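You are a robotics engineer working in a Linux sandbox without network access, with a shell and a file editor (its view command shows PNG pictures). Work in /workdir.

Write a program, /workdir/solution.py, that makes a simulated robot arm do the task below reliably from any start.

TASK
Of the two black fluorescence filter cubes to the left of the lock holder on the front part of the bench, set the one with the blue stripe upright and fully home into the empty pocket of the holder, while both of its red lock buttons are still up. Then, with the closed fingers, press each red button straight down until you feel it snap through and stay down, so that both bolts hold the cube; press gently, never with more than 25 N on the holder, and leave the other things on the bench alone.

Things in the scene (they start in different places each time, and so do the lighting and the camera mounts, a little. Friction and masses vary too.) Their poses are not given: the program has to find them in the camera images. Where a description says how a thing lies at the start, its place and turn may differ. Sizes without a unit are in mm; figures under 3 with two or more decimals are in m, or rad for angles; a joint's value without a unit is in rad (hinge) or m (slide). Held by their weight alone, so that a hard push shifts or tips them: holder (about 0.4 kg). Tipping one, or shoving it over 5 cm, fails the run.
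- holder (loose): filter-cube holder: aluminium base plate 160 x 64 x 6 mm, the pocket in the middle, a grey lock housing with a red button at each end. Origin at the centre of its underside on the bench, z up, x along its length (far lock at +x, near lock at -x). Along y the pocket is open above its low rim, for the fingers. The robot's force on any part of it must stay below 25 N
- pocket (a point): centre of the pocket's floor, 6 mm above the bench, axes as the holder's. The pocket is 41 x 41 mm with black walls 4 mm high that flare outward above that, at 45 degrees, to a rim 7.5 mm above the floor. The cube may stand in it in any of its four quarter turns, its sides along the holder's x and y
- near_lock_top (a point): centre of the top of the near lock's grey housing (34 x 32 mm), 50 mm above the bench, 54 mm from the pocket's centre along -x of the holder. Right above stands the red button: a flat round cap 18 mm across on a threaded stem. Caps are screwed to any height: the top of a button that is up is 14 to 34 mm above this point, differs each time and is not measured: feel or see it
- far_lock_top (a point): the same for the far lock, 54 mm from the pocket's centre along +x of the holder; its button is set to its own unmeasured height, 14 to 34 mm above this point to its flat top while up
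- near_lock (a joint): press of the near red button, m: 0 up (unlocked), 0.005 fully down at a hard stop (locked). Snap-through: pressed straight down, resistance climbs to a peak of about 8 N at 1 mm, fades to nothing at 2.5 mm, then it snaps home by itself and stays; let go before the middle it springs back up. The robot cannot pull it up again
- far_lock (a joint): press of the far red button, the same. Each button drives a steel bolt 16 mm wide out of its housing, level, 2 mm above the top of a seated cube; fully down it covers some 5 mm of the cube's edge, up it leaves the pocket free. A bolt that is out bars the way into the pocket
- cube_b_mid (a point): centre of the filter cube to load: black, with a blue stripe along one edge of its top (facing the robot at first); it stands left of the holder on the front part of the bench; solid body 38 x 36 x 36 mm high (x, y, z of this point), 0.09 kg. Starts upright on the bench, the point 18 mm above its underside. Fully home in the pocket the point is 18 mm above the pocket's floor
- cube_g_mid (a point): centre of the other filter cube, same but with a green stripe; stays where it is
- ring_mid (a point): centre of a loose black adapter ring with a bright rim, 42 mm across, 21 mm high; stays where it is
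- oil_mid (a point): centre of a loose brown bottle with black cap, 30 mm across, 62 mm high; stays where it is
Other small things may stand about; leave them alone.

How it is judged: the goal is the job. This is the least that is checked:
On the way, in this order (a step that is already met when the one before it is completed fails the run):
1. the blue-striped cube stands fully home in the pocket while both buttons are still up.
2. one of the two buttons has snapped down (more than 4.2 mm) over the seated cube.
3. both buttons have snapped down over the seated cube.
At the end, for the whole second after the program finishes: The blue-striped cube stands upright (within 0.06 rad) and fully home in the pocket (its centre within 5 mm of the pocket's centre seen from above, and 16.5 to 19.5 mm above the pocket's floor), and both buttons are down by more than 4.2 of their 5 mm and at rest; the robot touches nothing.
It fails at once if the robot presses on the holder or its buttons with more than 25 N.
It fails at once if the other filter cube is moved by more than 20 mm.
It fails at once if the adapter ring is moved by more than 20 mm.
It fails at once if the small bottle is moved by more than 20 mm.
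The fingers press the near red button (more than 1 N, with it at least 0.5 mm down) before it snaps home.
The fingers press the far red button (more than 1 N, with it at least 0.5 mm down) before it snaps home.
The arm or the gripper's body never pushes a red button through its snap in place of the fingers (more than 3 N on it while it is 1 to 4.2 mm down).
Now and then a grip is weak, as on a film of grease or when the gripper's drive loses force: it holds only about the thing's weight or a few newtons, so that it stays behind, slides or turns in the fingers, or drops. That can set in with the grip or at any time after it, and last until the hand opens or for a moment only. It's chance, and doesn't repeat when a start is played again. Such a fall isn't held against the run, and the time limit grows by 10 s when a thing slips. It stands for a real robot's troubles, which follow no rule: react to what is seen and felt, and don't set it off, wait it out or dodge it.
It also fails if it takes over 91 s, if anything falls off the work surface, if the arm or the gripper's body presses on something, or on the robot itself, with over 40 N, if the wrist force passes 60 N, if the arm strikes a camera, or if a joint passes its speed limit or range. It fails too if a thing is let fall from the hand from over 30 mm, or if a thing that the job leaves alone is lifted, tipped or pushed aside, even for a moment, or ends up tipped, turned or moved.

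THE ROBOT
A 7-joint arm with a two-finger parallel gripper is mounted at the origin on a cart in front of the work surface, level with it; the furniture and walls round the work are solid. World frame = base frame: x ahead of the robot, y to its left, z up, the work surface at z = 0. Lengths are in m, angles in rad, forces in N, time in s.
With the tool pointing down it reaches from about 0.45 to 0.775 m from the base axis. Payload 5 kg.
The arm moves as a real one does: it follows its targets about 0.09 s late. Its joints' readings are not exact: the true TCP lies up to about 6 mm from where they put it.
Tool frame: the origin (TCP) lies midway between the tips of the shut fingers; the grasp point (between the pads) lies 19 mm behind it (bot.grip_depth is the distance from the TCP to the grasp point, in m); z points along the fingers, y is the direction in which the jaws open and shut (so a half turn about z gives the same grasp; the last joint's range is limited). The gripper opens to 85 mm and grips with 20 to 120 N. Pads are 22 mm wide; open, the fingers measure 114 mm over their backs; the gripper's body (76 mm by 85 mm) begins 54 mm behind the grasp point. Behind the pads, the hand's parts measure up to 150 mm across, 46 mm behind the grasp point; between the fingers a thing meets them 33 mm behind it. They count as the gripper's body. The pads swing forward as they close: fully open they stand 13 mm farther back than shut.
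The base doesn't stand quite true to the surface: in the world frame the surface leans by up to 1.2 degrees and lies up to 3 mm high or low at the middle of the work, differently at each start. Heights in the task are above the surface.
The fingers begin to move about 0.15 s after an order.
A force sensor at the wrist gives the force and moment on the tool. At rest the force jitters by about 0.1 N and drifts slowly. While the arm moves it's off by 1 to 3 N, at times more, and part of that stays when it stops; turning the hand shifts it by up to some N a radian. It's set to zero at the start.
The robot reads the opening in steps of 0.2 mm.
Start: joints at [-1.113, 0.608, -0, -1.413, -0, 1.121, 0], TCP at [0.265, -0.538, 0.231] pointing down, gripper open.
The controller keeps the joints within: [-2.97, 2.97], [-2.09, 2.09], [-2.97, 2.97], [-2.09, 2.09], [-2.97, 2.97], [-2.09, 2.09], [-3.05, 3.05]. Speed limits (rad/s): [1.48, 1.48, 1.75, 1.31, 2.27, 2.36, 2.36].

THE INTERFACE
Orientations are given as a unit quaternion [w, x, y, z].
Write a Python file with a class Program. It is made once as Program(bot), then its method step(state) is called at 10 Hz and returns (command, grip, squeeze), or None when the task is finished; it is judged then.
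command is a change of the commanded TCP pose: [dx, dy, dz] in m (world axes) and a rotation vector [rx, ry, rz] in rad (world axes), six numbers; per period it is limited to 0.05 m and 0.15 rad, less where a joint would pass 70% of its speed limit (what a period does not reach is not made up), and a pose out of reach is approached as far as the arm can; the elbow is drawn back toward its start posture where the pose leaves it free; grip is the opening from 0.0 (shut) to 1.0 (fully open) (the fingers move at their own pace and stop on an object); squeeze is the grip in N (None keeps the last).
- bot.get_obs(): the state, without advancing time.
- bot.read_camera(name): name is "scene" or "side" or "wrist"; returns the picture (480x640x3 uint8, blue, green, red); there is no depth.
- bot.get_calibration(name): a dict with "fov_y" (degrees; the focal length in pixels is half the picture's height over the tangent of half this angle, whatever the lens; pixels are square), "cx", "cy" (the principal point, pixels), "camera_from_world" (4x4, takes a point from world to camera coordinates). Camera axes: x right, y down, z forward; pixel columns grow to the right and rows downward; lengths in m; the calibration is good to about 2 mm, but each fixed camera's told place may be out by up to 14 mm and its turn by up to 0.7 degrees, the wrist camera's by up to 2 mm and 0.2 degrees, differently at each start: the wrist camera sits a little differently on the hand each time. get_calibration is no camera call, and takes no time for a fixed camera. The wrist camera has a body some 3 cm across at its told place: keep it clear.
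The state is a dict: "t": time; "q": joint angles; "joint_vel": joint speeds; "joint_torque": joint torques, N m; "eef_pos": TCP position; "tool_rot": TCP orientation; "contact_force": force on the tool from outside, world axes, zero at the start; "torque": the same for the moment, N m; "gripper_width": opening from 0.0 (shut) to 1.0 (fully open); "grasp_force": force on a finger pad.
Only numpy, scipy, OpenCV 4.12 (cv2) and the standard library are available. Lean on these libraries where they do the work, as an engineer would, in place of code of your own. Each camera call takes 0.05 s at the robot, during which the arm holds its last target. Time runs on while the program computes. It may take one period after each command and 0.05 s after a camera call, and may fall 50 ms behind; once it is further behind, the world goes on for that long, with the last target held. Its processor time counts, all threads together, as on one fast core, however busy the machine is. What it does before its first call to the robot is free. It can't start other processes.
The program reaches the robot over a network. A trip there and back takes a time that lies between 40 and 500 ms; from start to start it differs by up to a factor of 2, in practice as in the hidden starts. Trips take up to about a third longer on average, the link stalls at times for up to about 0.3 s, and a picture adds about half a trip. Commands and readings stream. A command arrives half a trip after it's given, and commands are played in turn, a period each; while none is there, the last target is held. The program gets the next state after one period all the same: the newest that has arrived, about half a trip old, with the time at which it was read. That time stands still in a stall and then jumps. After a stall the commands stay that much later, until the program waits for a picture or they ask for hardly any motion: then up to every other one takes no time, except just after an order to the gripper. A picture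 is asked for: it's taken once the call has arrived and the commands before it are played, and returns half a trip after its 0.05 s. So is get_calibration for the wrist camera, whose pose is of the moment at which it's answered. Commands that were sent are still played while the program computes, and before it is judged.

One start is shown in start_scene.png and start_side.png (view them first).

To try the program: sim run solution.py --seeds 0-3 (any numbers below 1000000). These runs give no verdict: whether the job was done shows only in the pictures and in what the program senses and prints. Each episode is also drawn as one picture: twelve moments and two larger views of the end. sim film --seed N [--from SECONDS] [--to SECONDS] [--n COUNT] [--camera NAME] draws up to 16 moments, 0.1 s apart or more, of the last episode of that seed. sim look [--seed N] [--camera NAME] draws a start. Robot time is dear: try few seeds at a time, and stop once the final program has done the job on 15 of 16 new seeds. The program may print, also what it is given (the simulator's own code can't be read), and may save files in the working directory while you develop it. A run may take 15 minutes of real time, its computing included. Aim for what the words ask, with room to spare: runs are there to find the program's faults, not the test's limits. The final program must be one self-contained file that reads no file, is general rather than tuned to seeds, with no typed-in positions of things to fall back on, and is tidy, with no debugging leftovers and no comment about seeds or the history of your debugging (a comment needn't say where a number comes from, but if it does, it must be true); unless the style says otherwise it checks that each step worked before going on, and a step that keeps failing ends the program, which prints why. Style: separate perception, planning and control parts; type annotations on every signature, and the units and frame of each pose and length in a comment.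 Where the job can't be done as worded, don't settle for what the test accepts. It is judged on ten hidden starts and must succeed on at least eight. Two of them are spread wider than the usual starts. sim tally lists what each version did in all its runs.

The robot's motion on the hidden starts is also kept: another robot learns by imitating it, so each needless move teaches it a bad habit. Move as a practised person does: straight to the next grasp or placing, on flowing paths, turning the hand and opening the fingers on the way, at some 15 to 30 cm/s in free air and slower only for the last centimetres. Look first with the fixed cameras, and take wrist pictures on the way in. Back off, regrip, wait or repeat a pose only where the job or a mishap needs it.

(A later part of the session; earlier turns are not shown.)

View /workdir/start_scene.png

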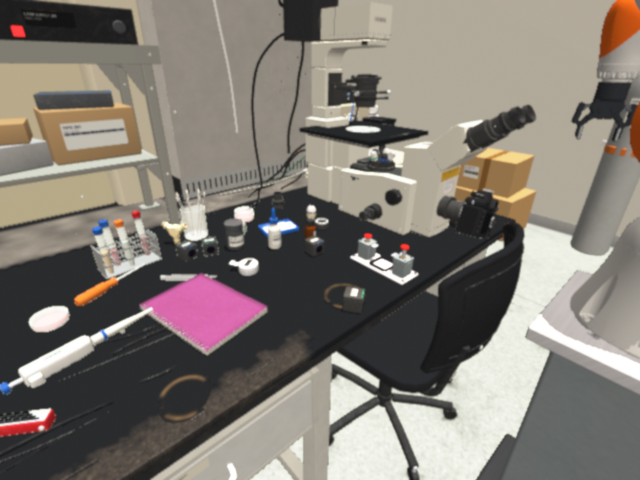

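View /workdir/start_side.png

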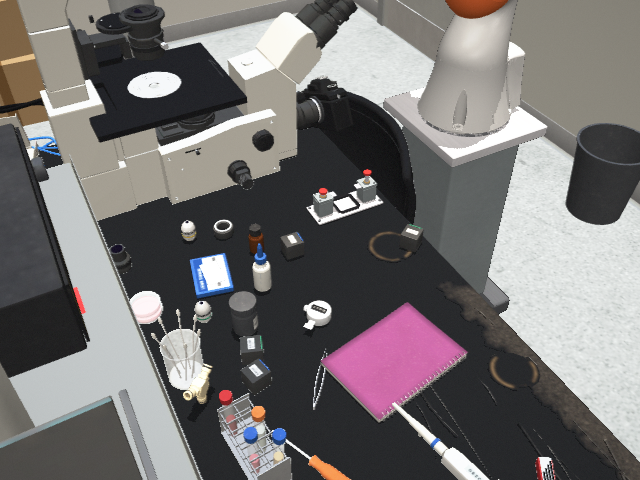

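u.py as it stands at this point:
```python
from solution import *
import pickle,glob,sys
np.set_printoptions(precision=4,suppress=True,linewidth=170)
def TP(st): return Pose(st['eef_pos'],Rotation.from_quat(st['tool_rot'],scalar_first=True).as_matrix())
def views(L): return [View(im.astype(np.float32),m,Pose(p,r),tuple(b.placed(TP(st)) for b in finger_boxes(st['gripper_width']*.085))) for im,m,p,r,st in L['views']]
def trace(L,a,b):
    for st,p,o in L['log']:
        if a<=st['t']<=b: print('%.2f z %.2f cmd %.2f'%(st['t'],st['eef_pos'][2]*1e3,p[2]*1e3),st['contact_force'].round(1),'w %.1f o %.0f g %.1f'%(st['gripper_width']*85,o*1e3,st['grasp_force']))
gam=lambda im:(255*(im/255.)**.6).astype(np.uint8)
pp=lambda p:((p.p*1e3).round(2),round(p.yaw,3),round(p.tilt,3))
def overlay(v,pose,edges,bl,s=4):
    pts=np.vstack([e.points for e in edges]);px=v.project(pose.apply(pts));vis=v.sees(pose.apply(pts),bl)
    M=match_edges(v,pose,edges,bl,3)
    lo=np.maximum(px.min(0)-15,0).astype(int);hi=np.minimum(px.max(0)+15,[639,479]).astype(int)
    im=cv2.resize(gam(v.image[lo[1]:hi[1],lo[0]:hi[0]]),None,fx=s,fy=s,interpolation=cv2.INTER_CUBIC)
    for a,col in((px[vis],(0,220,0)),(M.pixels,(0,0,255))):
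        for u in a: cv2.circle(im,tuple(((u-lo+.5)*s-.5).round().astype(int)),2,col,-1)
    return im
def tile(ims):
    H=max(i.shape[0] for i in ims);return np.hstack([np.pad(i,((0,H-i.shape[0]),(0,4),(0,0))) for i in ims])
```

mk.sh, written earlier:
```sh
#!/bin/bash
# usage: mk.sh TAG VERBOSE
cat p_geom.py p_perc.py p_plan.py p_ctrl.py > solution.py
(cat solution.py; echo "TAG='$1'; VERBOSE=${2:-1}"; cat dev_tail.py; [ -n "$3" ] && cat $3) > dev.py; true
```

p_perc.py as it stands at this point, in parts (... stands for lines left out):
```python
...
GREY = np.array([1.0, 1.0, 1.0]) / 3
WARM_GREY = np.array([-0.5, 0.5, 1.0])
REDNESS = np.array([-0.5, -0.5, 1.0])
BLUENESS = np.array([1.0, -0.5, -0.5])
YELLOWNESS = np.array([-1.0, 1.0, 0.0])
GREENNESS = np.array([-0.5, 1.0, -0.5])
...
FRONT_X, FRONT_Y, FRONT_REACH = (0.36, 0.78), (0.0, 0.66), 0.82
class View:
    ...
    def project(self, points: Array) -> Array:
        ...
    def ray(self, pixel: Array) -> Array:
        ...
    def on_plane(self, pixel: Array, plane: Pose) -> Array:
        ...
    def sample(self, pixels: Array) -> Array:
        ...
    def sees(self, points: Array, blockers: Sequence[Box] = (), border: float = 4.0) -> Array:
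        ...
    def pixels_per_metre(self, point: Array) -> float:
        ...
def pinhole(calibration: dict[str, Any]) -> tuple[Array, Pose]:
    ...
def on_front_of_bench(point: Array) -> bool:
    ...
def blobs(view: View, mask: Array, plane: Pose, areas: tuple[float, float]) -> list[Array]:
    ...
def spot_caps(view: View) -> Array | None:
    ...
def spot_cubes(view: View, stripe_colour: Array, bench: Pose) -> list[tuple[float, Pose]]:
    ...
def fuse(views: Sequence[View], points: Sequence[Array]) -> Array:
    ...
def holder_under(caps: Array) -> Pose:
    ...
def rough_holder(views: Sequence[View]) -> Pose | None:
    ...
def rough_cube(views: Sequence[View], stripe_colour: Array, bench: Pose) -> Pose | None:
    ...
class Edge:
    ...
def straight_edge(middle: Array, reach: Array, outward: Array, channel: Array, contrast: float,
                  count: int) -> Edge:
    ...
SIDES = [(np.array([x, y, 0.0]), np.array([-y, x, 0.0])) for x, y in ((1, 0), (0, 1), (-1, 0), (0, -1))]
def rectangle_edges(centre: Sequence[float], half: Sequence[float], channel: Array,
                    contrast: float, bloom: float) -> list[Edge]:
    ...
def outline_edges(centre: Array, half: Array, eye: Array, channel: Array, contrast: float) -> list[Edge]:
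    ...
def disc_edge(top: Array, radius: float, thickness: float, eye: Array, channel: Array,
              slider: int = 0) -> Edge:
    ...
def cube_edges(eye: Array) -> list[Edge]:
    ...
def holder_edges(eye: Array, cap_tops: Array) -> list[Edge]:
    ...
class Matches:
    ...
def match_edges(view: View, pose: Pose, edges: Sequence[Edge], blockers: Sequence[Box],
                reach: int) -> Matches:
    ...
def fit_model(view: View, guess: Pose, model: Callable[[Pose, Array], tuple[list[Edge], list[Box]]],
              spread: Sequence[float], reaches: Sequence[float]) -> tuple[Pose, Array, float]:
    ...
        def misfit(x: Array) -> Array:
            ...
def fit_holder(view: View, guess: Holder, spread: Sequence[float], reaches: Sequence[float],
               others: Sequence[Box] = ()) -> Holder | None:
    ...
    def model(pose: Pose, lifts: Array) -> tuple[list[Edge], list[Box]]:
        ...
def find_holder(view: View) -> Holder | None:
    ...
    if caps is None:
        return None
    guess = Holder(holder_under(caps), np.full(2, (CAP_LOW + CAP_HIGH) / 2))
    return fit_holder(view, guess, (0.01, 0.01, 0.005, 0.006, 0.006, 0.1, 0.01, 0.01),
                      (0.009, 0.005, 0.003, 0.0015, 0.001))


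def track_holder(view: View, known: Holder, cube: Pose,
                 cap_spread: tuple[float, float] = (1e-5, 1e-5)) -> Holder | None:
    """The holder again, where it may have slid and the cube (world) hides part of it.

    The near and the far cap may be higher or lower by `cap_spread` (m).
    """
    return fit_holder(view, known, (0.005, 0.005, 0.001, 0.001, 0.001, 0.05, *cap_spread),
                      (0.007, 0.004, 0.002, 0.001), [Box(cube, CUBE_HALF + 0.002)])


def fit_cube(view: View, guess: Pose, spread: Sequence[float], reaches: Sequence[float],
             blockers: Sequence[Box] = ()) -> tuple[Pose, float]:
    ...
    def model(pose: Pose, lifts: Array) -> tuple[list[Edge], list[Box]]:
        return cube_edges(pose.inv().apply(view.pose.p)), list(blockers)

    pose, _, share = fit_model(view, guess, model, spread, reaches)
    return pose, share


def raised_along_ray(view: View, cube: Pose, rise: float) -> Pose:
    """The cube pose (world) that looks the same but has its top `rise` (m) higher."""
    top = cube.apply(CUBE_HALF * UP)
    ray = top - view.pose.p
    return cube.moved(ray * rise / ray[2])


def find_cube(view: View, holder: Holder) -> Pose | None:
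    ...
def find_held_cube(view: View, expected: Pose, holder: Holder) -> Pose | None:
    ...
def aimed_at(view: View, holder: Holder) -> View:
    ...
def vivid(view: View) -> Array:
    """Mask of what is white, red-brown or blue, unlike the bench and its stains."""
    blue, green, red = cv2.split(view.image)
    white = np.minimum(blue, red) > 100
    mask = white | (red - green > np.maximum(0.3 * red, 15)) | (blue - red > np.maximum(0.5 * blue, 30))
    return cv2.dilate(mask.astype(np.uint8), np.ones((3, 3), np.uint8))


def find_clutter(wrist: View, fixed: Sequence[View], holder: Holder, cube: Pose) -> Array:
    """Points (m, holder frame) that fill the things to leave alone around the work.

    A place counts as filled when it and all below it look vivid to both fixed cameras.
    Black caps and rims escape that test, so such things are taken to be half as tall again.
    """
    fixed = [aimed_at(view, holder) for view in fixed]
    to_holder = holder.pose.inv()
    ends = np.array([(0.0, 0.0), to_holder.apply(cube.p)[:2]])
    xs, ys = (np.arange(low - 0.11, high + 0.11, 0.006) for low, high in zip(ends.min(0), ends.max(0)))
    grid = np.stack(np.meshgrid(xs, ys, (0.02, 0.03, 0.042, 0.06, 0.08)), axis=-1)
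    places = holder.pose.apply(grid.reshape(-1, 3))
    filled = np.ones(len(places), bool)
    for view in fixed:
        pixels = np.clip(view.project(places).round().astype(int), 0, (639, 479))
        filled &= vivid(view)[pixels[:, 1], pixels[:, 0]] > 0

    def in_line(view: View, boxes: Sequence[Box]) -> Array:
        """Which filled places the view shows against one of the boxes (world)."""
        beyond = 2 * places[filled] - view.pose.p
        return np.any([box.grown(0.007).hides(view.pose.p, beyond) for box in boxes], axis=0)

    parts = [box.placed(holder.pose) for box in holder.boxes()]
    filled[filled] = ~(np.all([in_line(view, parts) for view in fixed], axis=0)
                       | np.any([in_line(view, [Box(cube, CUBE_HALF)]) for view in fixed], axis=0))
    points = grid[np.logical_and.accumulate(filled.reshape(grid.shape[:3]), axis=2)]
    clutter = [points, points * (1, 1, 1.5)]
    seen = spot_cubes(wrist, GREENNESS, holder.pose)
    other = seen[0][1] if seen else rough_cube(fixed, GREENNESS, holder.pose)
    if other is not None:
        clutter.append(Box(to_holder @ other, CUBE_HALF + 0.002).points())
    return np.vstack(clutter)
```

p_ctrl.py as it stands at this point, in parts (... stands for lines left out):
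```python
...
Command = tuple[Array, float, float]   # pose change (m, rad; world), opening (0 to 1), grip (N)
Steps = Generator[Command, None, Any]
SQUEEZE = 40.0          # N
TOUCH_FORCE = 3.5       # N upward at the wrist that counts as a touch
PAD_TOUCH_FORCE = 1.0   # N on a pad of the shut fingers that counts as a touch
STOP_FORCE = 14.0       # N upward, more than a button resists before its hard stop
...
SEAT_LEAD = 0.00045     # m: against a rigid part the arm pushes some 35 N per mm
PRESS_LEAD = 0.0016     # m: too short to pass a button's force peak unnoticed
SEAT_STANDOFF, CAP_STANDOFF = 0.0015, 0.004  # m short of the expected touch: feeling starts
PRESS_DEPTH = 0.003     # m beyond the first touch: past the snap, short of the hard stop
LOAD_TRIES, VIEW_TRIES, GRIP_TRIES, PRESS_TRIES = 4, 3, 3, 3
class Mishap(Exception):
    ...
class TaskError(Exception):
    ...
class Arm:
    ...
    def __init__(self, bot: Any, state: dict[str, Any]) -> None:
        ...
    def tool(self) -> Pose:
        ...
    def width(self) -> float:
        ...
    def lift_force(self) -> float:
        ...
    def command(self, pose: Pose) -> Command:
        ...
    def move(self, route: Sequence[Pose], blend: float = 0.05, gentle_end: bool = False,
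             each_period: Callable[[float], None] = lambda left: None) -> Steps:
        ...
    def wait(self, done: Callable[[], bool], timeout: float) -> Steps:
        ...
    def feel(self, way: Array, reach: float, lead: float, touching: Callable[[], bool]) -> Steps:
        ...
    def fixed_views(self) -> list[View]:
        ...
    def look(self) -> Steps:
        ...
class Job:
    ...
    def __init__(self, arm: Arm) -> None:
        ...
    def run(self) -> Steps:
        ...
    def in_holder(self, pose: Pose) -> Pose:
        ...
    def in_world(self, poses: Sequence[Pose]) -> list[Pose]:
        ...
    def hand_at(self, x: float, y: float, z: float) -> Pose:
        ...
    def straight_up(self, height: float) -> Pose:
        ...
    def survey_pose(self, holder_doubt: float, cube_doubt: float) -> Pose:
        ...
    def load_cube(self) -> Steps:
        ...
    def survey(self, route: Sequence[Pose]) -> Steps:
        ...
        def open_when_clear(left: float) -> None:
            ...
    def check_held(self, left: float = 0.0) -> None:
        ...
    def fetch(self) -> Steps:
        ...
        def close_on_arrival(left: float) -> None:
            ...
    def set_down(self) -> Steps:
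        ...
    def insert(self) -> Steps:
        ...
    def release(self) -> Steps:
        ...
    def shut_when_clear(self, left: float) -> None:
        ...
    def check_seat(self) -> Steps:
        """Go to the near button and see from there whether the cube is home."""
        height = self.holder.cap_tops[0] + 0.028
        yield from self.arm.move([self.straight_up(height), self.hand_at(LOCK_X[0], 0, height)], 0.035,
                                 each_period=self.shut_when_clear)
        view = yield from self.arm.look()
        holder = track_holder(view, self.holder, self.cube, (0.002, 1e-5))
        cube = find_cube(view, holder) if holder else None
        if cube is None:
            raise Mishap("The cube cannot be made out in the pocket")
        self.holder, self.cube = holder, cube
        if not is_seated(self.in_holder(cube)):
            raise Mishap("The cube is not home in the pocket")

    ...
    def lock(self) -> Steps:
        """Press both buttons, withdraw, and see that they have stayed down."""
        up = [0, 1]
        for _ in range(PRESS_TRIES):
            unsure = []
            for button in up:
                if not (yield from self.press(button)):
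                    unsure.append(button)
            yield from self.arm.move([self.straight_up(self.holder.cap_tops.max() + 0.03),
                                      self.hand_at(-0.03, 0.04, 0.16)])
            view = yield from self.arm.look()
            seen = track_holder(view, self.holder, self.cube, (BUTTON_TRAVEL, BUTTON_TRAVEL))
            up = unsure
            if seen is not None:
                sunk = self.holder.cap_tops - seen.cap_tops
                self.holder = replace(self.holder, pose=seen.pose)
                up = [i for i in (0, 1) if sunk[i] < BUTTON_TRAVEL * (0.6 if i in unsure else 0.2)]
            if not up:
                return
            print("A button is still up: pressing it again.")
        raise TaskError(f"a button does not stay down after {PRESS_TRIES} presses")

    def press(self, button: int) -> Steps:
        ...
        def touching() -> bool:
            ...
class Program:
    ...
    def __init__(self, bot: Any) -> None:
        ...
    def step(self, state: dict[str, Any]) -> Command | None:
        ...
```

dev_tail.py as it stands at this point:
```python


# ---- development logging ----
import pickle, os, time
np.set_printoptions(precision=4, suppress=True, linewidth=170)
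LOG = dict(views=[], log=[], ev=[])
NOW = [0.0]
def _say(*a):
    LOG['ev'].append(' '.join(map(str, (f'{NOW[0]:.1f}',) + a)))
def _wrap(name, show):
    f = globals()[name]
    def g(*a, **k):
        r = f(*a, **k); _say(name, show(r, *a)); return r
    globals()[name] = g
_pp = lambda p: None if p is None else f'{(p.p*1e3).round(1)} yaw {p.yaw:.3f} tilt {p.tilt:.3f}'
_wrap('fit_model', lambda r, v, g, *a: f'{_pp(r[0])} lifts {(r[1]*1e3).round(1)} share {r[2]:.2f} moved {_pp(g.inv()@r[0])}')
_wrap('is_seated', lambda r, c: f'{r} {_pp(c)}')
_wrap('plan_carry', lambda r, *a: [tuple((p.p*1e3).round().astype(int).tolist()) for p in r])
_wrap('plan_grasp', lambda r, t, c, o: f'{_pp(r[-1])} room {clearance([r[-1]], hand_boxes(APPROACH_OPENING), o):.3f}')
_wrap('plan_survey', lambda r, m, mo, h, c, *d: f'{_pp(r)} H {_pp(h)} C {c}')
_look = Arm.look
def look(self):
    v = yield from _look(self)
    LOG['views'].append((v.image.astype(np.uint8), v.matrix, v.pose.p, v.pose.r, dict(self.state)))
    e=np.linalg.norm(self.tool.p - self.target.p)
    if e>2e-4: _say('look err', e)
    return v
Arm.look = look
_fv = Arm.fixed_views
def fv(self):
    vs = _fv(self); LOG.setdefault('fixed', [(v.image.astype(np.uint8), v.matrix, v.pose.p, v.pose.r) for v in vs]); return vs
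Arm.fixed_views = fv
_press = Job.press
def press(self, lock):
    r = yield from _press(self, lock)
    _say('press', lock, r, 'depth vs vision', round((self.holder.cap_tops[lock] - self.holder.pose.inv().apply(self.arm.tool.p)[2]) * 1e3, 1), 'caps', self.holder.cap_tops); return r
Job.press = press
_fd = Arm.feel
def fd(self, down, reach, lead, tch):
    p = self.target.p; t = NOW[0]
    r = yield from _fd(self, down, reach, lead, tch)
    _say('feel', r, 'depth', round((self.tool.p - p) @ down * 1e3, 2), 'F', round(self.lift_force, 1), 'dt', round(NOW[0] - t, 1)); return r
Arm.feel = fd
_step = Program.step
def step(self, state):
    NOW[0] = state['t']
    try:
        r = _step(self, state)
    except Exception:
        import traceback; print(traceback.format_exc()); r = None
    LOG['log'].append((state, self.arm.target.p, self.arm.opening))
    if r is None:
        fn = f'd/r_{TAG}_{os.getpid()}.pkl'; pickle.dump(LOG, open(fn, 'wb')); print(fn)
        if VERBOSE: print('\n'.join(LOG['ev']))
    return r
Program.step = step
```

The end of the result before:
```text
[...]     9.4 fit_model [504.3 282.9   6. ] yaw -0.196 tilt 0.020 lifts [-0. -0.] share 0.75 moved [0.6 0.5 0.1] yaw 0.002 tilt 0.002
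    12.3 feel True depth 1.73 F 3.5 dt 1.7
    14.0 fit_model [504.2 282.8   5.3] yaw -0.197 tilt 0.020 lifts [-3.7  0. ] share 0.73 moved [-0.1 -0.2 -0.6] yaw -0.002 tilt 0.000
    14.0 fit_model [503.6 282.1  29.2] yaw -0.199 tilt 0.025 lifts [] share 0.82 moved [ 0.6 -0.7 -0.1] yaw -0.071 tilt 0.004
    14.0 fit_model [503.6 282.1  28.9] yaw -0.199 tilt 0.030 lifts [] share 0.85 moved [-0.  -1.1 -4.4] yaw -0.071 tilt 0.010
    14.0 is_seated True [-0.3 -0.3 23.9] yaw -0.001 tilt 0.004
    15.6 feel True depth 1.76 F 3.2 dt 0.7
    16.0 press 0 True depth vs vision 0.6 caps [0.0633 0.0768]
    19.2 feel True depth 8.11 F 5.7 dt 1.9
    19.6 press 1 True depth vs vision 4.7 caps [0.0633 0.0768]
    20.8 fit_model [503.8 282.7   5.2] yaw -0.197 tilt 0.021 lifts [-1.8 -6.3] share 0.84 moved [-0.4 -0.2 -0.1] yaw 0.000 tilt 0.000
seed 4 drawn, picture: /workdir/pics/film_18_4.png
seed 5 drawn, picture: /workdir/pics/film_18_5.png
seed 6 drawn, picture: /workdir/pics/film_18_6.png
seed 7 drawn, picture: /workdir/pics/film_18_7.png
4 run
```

```bash
cd /workdir; sed -i 's/track_holder(view, self.holder, self.cube, (0.002, 1e-5))/track_holder(view, self.holder, self.cube)/; s/(BUTTON_TRAVEL, BUTTON_TRAVEL))/BUTTON_TRAVEL)/' p_ctrl.py
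python3 - <<'E'
s=open('p_perc.py').read()
s=s.replace('''cube: Pose,
                 cap_spread: tuple[float, float] = (1e-5, 1e-5)) -> Holder | None:''','''cube: Pose, cap_spread: float = 1e-5) -> Holder | None:''').replace('0.05, *cap_spread)','0.05, cap_spread, cap_spread)').replace('The near and the far cap may be higher or lower by','The caps may have risen or sunk by')
open('p_perc.py','w').write(s)
E
./mk.sh d; cat > t9.py <<'E'
from u import *
rows=[]
for f in sys.argv[1:]:
    L=pickle.load(open(f,'rb'));v=views(L)[0];fx=[View(im.astype(np.float32),m,Pose(p,r)) for im,m,p,r in L['fixed']]
    H=find_holder(v);C=find_cube(v,H);cl=find_clutter(v,fx,H,C);hi=H.pose.inv()
    g=plan_grasp(hi@TP(L['views'][0][4]),hi@C,np.vstack([cl]+[b.points() for b in H.boxes()]))[-1];r=plan_carry(g,g.inv()@hi@C,H,cl);print(f,pp(g),[(p.p*1e3).round() for p in r])
    im=np.zeros((480,500,3),np.uint8)
    P=np.vstack([H.pose.apply(cl),Box(C,CUBE_HALF).points()]+[b.placed(H.pose).points() for b in H.boxes()])
    for p in P[np.argsort(P[:,2])]:cv2.circle(im,(int(550-p[1]*1e3),int(850-p[0]*1e3)),2,(255,int(p[2]*2500),0),-1)
    for p in trajectory([g]+r,.03,False):p=H.pose.apply(p.p);cv2.circle(im,(int(550-p[1]*1e3),int(850-p[0]*1e3)),2,(0,0,255),-1)
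    rows.append(np.hstack([im,gam(v.image),cv2.resize(L['fixed'][0][0][150:342,200:456],(640,480))]))
cv2.imwrite('d/a.png',np.vstack(rows))
E
python3 t9.py d/r_c_1799.pkl d/r_c_1800.pkl
```

View /workdir/d/a.png

```text
d/r_c_1799.pkl (array([-153.27,  283.1 ,   14.95]), 0.813, 3.14) [array([-153.,  283.,   95.]), array([-77., 170.,  95.]), array([ 0., 57., 95.]), array([ 0., 57., 41.])]
d/r_c_1800.pkl (array([ 91.27, 100.09,  13.65]), 0.554, 3.139) [array([ 91., 100., 115.]), array([ -0.,   0., 115.])]
```

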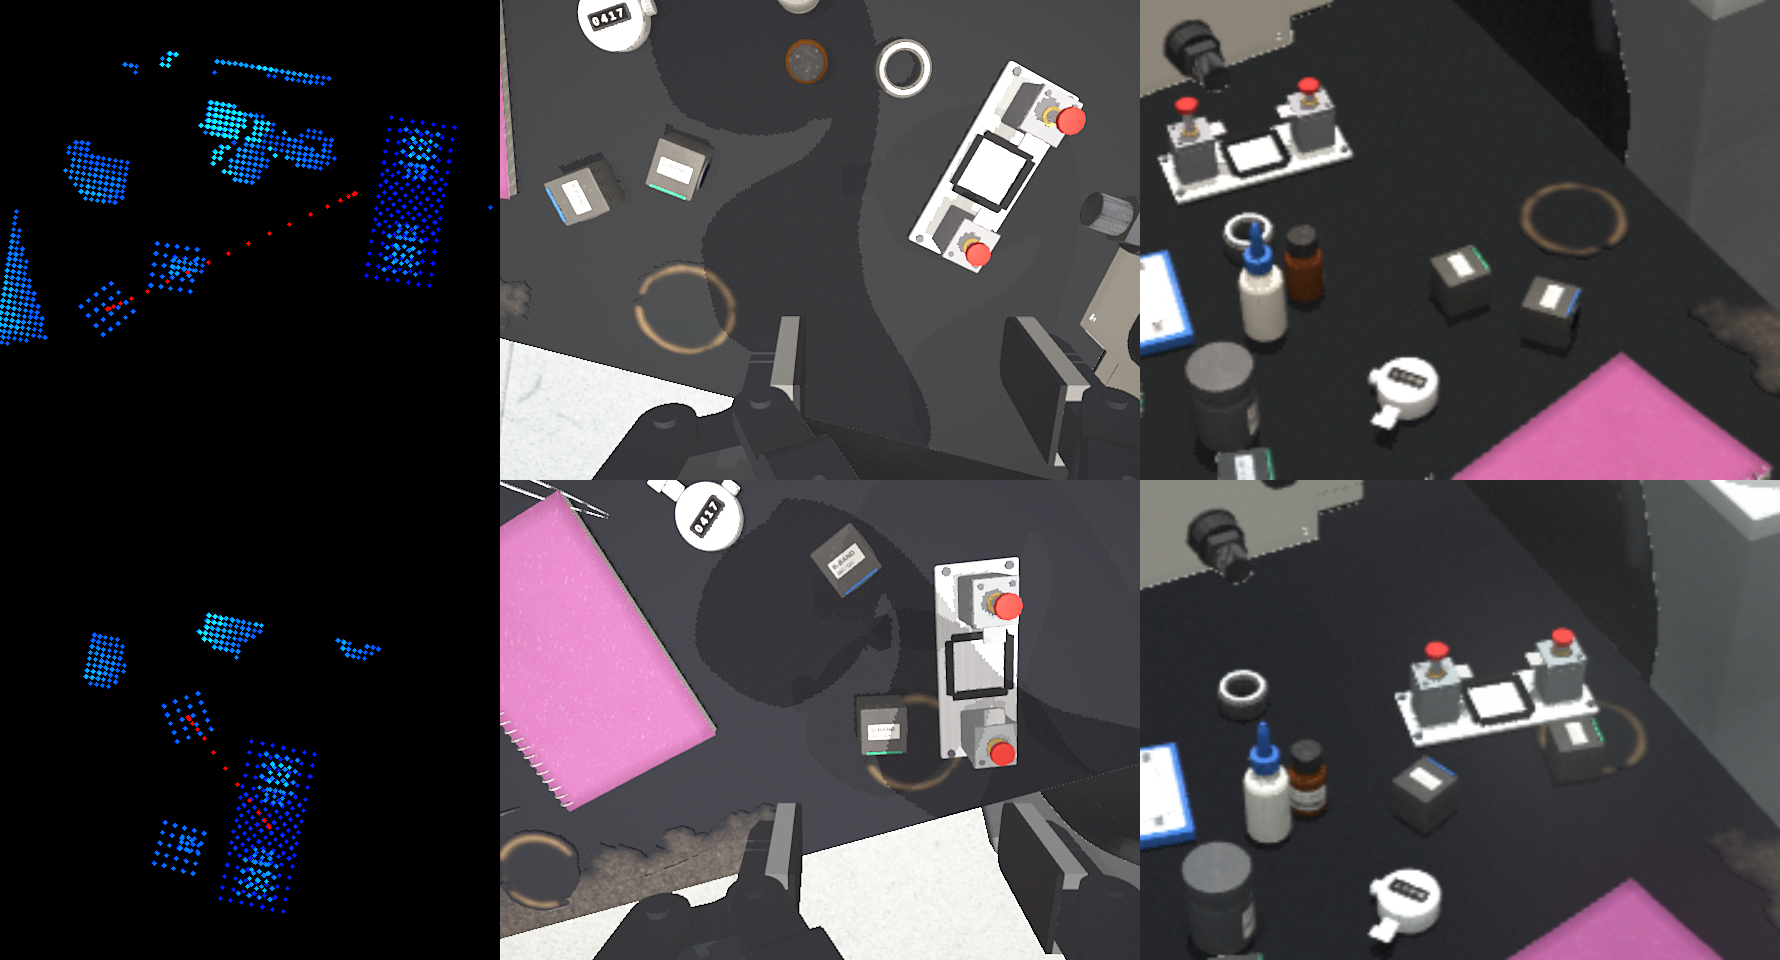

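```bash
cd /workdir; python3 - <<'E'
s=open('p_perc.py').read()
a=s.index('def find_clutter')
s=s[:a]+'''def find_clutter(wrist: View, fixed: Sequence[View], holder: Holder, cube: Pose) -> Array:
    """Points (m, holder frame) that fill the things to leave alone around the work.

    Besides the green cube, a place counts as filled when it and all below it look vivid to
    both fixed cameras, or may do so behind a cube, and no known thing explains that.  Black
    caps and rims escape the test, so such things are taken to be half as tall again.
    """
    fixed = [aimed_at(view, holder) for view in fixed]
    to_holder = holder.pose.inv()
    seen = spot_cubes(wrist, GREENNESS, holder.pose)
    other = seen[0][1] if seen else rough_cube(fixed, GREENNESS, holder.pose)
    cubes = [Box(pose, CUBE_HALF + 0.002) for pose in (cube, other) if pose is not None]
    known = [box.grown(0.007) for box in (*cubes, *(part.placed(holder.pose) for part in holder.boxes()))]

    ends = np.array([(0.0, 0.0), to_holder.apply(cube.p)[:2]])
    xs, ys = (np.arange(low - 0.11, high + 0.11, 0.006) for low, high in zip(ends.min(0), ends.max(0)))
    grid = np.stack(np.meshgrid(xs, ys, (0.02, 0.03, 0.042, 0.06, 0.08)), axis=-1)
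    places = holder.pose.apply(grid.reshape(-1, 3))
    filled = np.ones(len(places), bool)
    for view in fixed:
        left = places[filled]
        pixels = np.clip(view.project(left).round().astype(int), 0, (639, 479))
        filled[filled] = (vivid(view)[pixels[:, 1], pixels[:, 0]] > 0) | ~view.sees(left, cubes)
    explained = [np.any([box.hides(view.pose.p, 2 * places[filled] - view.pose.p) for box in known], axis=0)
                 for view in fixed]
    filled[filled] = ~np.all(explained, axis=0)
    points = grid[np.logical_and.accumulate(filled.reshape(grid.shape[:3]), axis=2)]
    return np.vstack([points, points * (1, 1, 1.5), *(box.placed(to_holder).points() for box in cubes[1:])])


'''
open('p_perc.py','w').write(s)
E
./mk.sh d 0; python3 t9.py d/r_c_1799.pkl d/r_c_1800.pkl d/r_b_1624.pkl d/r_b_1626.pkl
```

View /workdir/d/a.png

```bash
cd /workdir; sim run dev.py --seeds 8-15 | grep -v drawn; cat > ev.py <<'E'
from u import *
ims=[]
for f in sorted(glob.glob('d/r_%s_*'%sys.argv[1])):
    L=pickle.load(open(f,'rb'));print(f,'T',round(L['log'][-1][0]['t'],1))
    sh=[e.split('share ')[1][:4] for e in L['ev'] if 'share' in e];print('   shares',' '.join(sh))
    for e in L['ev']:
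        if any(k in e for k in('plan_grasp','plan_carry','seated True','look err')):print('  ',e[:130])
    print('  ',' | '.join(e.split(' caps')[0].replace('depth vs vision','dv') for e in L['ev'] if 'feel' in e or 'press' in e));print('  ',L['ev'][-1].split('lifts')[-1][:14])
    ims.append(gam(L['views'][-1][0][:340,300:560]))
while len(ims)%8:ims.append(ims[0]*0)
cv2.imwrite('d/e.png',np.vstack([np.hstack(ims[i:i+8]) for i in range(0,len(ims),8)]))
E
python3 ev.py d
```

View /workdir/d/e.png

```text
d/r_c_1799.pkl (array([-153.27,  283.1 ,   14.95]), 0.813, 3.14) [array([-153.,  283.,   65.]), array([-77., 170.,  65.]), array([ 0., 57., 65.]), array([ 0., 57., 41.])]
d/r_c_1800.pkl (array([ 91.27, 100.09,  13.65]), 0.554, 3.139) [array([ 91., 100., 115.]), array([ -0.,   0., 115.])]
d/r_b_1624.pkl (array([ 41.45, 120.  ,  14.95]), -0.722, 3.141) [array([ 41., 120.,  41.]), array([21., 88., 41.]), array([-0., 57., 41.]), array([-0., 57., 41.])]
d/r_b_1626.pkl (array([-14.94, 297.37,  14.21]), -0.369, 3.141) [array([-15., 297.,  41.]), array([ -7., 177.,  41.]), array([-0., 57., 41.]), array([-0., 57., 41.])]
```

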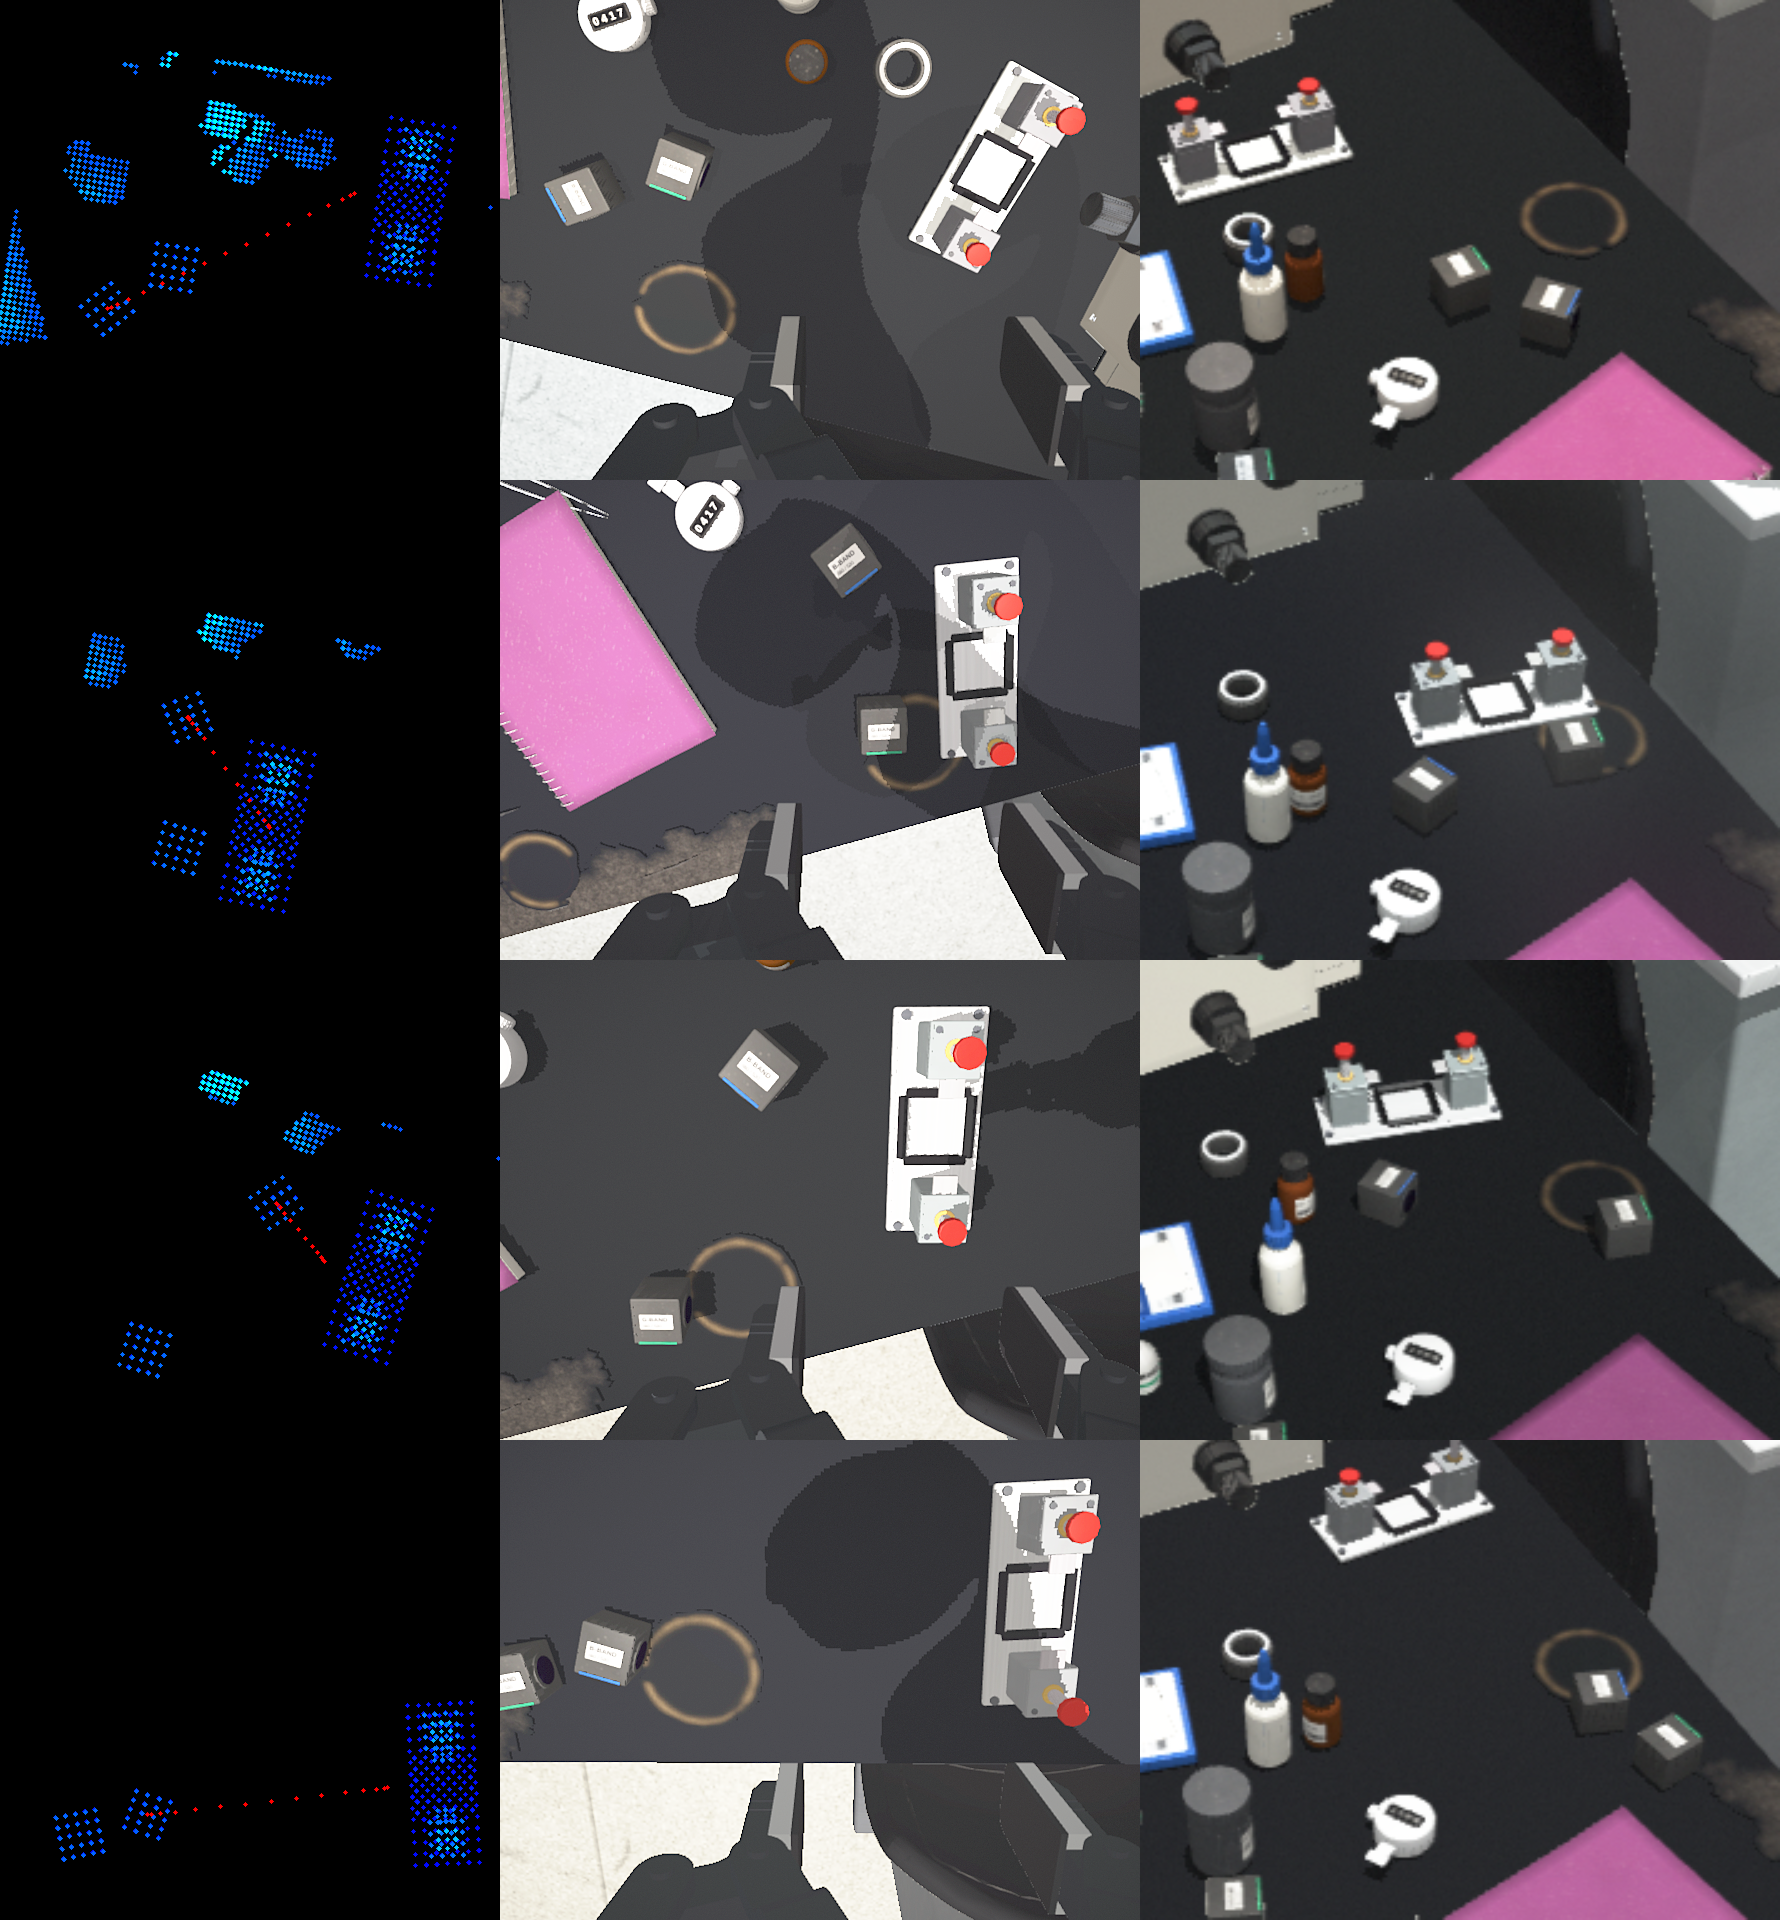

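```text
seed 8: ran (23.01 s, 0.18 s of it while the program computed)
  peaks (forces smoothed over 0.04 s; joint_speed as a share of its limit): {'wrist_N': 12.32, 'joint_speed': 0.61}
  printed:
    Done: the cube is home and both buttons are down.
    d/r_d_1955.pkl
seed 9: ran (20.39 s, 0.15 s of it while the program computed)
  peaks (forces smoothed over 0.04 s; joint_speed as a share of its limit): {'wrist_N': 10.95, 'joint_speed': 0.56}
  printed:
    Done: the cube is home and both buttons are down.
    d/r_d_1954.pkl
seed 10: ran (20.28 s, 0.13 s of it while the program computed)
  peaks (forces smoothed over 0.04 s; joint_speed as a share of its limit): {'wrist_N': 15.36, 'joint_speed': 0.46}
  printed:
    Done: the cube is home and both buttons are down.
    d/r_d_1957.pkl
seed 11: ran (23.8 s, 0.17 s of it while the program computed)
  peaks (forces smoothed over 0.04 s; joint_speed as a share of its limit): {'wrist_N': 10.48, 'joint_speed': 0.52}
  printed:
    Done: the cube is home and both buttons are down.
    d/r_d_1956.pkl
seed 12: ran (22.75 s, 0.08 s of it while the program computed)
  peaks (forces smoothed over 0.04 s; joint_speed as a share of its limit): {'wrist_N': 14.95, 'joint_speed': 0.51}
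  printed:
    Done: the cube is home and both buttons are down.
    d/r_d_1986.pkl
seed 13: ran (21.63 s, 0.15 s of it while the program computed)
  peaks (forces smoothed over 0.04 s; joint_speed as a share of its limit): {'wrist_N': 14.01, 'joint_speed': 0.5}
  printed:
    Done: the cube is home and both buttons are down.
    d/r_d_1994.pkl
seed 14: ran (22.41 s, 0.16 s of it while the program computed)
  peaks (forces smoothed over 0.04 s; joint_speed as a share of its limit): {'wrist_N': 12.98, 'joint_speed': 0.67}
  printed:
    Done: the cube is home and both buttons are down.
    d/r_d_1997.pkl
seed 15: ran (20.42 s, 0.13 s of it while the program computed)
  peaks (forces smoothed over 0.04 s; joint_speed as a share of its limit): {'wrist_N': 14.58, 'joint_speed': 0.45}
  printed:
    Done: the cube is home and both buttons are down.
    d/r_d_2005.pkl
8 run
d/r_d_1954.pkl T 18.8
   shares 0.78 0.78 0.79 0.76 0.85 0.84 0.85 0.85
   4.5 plan_grasp [117.1 225.3  13.9] yaw 0.081 tilt 3.141 room 0.016
   6.4 plan_carry [(117, 225, 115), (0, 0, 115)]
   12.6 is_seated True [ 0.1 -0.1 24.2] yaw 0.010 tilt 0.004
   10.9 feel True depth 0.66 F 2.3 dt 0.8 | 14.6 feel True depth 4.63 F 6.5 dt 1.2 | 15.0 press 0 True dv 3.5 | 17.2 feel True depth 3.49 F 4.1 dt 1.0 | 17.6 press 1 True dv 3.0
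    [-4.7 -4.9] s
d/r_d_1955.pkl T 21.2
   shares 0.84 0.76 0.86 0.73 0.73 0.80 0.82 0.86
   4.9 plan_grasp [-58.3 269.1  14.5] yaw -0.338 tilt 3.141 room 0.030
   7.0 plan_carry [(-58, 269, 41), (-29, 163, 41), (0, 57, 41), (0, 57, 41)]
   13.9 is_seated True [-0.1  0.  23.6] yaw -0.001 tilt 0.000
   12.2 feel True depth 1.54 F 3.9 dt 1.8 | 16.4 feel True depth 4.67 F 4.5 dt 1.6 | 16.9 press 0 True dv 3.6 | 19.6 feel True depth 3.6 F 4.6 dt 1.4 | 20.1 press 1 True dv 3.2
    [-5.  -5.1] s
d/r_d_1956.pkl T 22.0
   shares 0.86 0.84 0.85 0.69 0.76 0.86 0.87 0.79
   4.9 plan_grasp [-225.7  117.4   14.8] yaw -0.507 tilt 3.141 room 0.030
   7.6 plan_carry [(-226, 117, 41), (-113, 87, 41), (0, 57, 41), (0, 57, 41)]
   14.7 is_seated True [-0.1 -0.  23.7] yaw 0.011 tilt 0.002
   12.9 feel True depth 1.65 F 5.3 dt 1.9 | 17.1 feel True depth 4.28 F 5.8 dt 1.5 | 17.6 press 0 True dv 3.2 | 20.3 feel True depth 3.68 F 5.6 dt 1.4 | 20.8 press 1 True dv 2.9
    [-5.  -5.5] s
d/r_d_1957.pkl T 18.7
   shares 0.85 0.87 0.83 0.75 0.74 0.87 0.89 0.87
   4.7 plan_grasp [-32.9 156.1  14.6] yaw 0.714 tilt 3.141 room 0.007
   6.5 plan_carry [(-33, 156, 41), (-16, 107, 41), (0, 57, 41), (0, 57, 41)]
   12.4 is_seated True [-0.2  0.1 23.8] yaw 0.006 tilt 0.003
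   10.7 feel True depth 1.23 F 7.2 dt 1.2 | 14.3 feel True depth 4.06 F 6.1 dt 1.1 | 14.7 press 0 True dv 2.9 | 17.0 feel True depth 3.48 F 5.1 dt 1.0 | 17.4 press 1 True dv 2.4
    [-5.  -5.3] s
d/r_d_1986.pkl T 21.1
   shares 0.84 0.71 0.87 0.73 0.78 0.89 0.90 0.85
   4.7 plan_grasp [-43.7 333.9  13. ] yaw 0.030 tilt 3.141 room 0.015
   7.0 plan_carry [(-44, 334, 65), (-22, 195, 65), (0, 57, 65), (0, 57, 41)]
   14.0 is_seated True [-0.1  0.2 23.6] yaw 0.004 tilt 0.003
   12.3 feel True depth 1.32 F 6.2 dt 1.5 | 16.6 feel True depth 6.02 F 6.5 dt 1.8 | 17.1 press 0 True dv 4.6 | 19.4 feel True depth 3.24 F 3.2 dt 1.2 | 19.9 press 1 True dv 3.8
    [-5.3 -5.8] s
d/r_d_1994.pkl T 20.0
   shares 0.88 0.87 0.85 0.74 0.84 0.88 0.90 0.84
   4.6 plan_grasp [  2.2 189.   14.6] yaw -0.433 tilt 3.141 room 0.030
   6.8 plan_carry [(2, 189, 41), (1, 123, 41), (0, 57, 41), (0, 57, 41)]
   13.3 is_seated True [ 0.   0.  23.8] yaw 0.001 tilt 0.003
   11.6 feel True depth 1.68 F 5.8 dt 1.7 | 15.7 feel True depth 5.22 F 4.9 dt 1.5 | 16.1 press 0 True dv 3.9 | 18.4 feel True depth 3.27 F 2.8 dt 1.1 | 18.8 press 1 True dv 3.1
    [-4.5 -4.3] s
d/r_d_1997.pkl T 20.7
   shares 0.90 0.84 0.86 0.76 0.81 0.88 0.90 0.85
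   5.0 plan_grasp [117.7 170.8  13.1] yaw 0.360 tilt 3.141 room 0.029
   7.2 plan_carry [(118, 171, 65), (59, 114, 65), (0, 57, 65), (0, 57, 41)]
   13.8 is_seated True [-0.   0.3 23.9] yaw 0.008 tilt 0.006
   12.1 feel True depth 1.34 F 3.2 dt 1.5 | 16.1 feel True depth 4.3 F 3.7 dt 1.4 | 16.5 press 0 True dv 2.8 | 19.1 feel True depth 3.73 F 4.2 dt 1.3 | 19.5 press 1 True dv 2.6
    [-4.6 -4.4] s
d/r_d_2005.pkl T 18.8
   shares 0.85 0.84 0.80 0.58 0.78 0.78 0.79 0.87
   4.7 plan_grasp [-59.8 117.5  14.1] yaw 0.259 tilt 3.141 room 0.029
   6.5 plan_carry [(-60, 117, 41), (-30, 87, 41), (0, 57, 41), (0, 57, 41)]
   11.9 is_seated True [-0.5 -0.3 24.1] yaw -0.010 tilt 0.003
   10.2 feel True depth 0.44 F 3.6 dt 0.8 | 14.4 feel True depth 5.77 F 3.1 dt 1.6 | 14.8 press 0 True dv 4.4 | 17.1 feel True depth 2.76 F 3.6 dt 1.0 | 17.5 press 1 True dv 3.1
    [-5.1 -4.8] s
```

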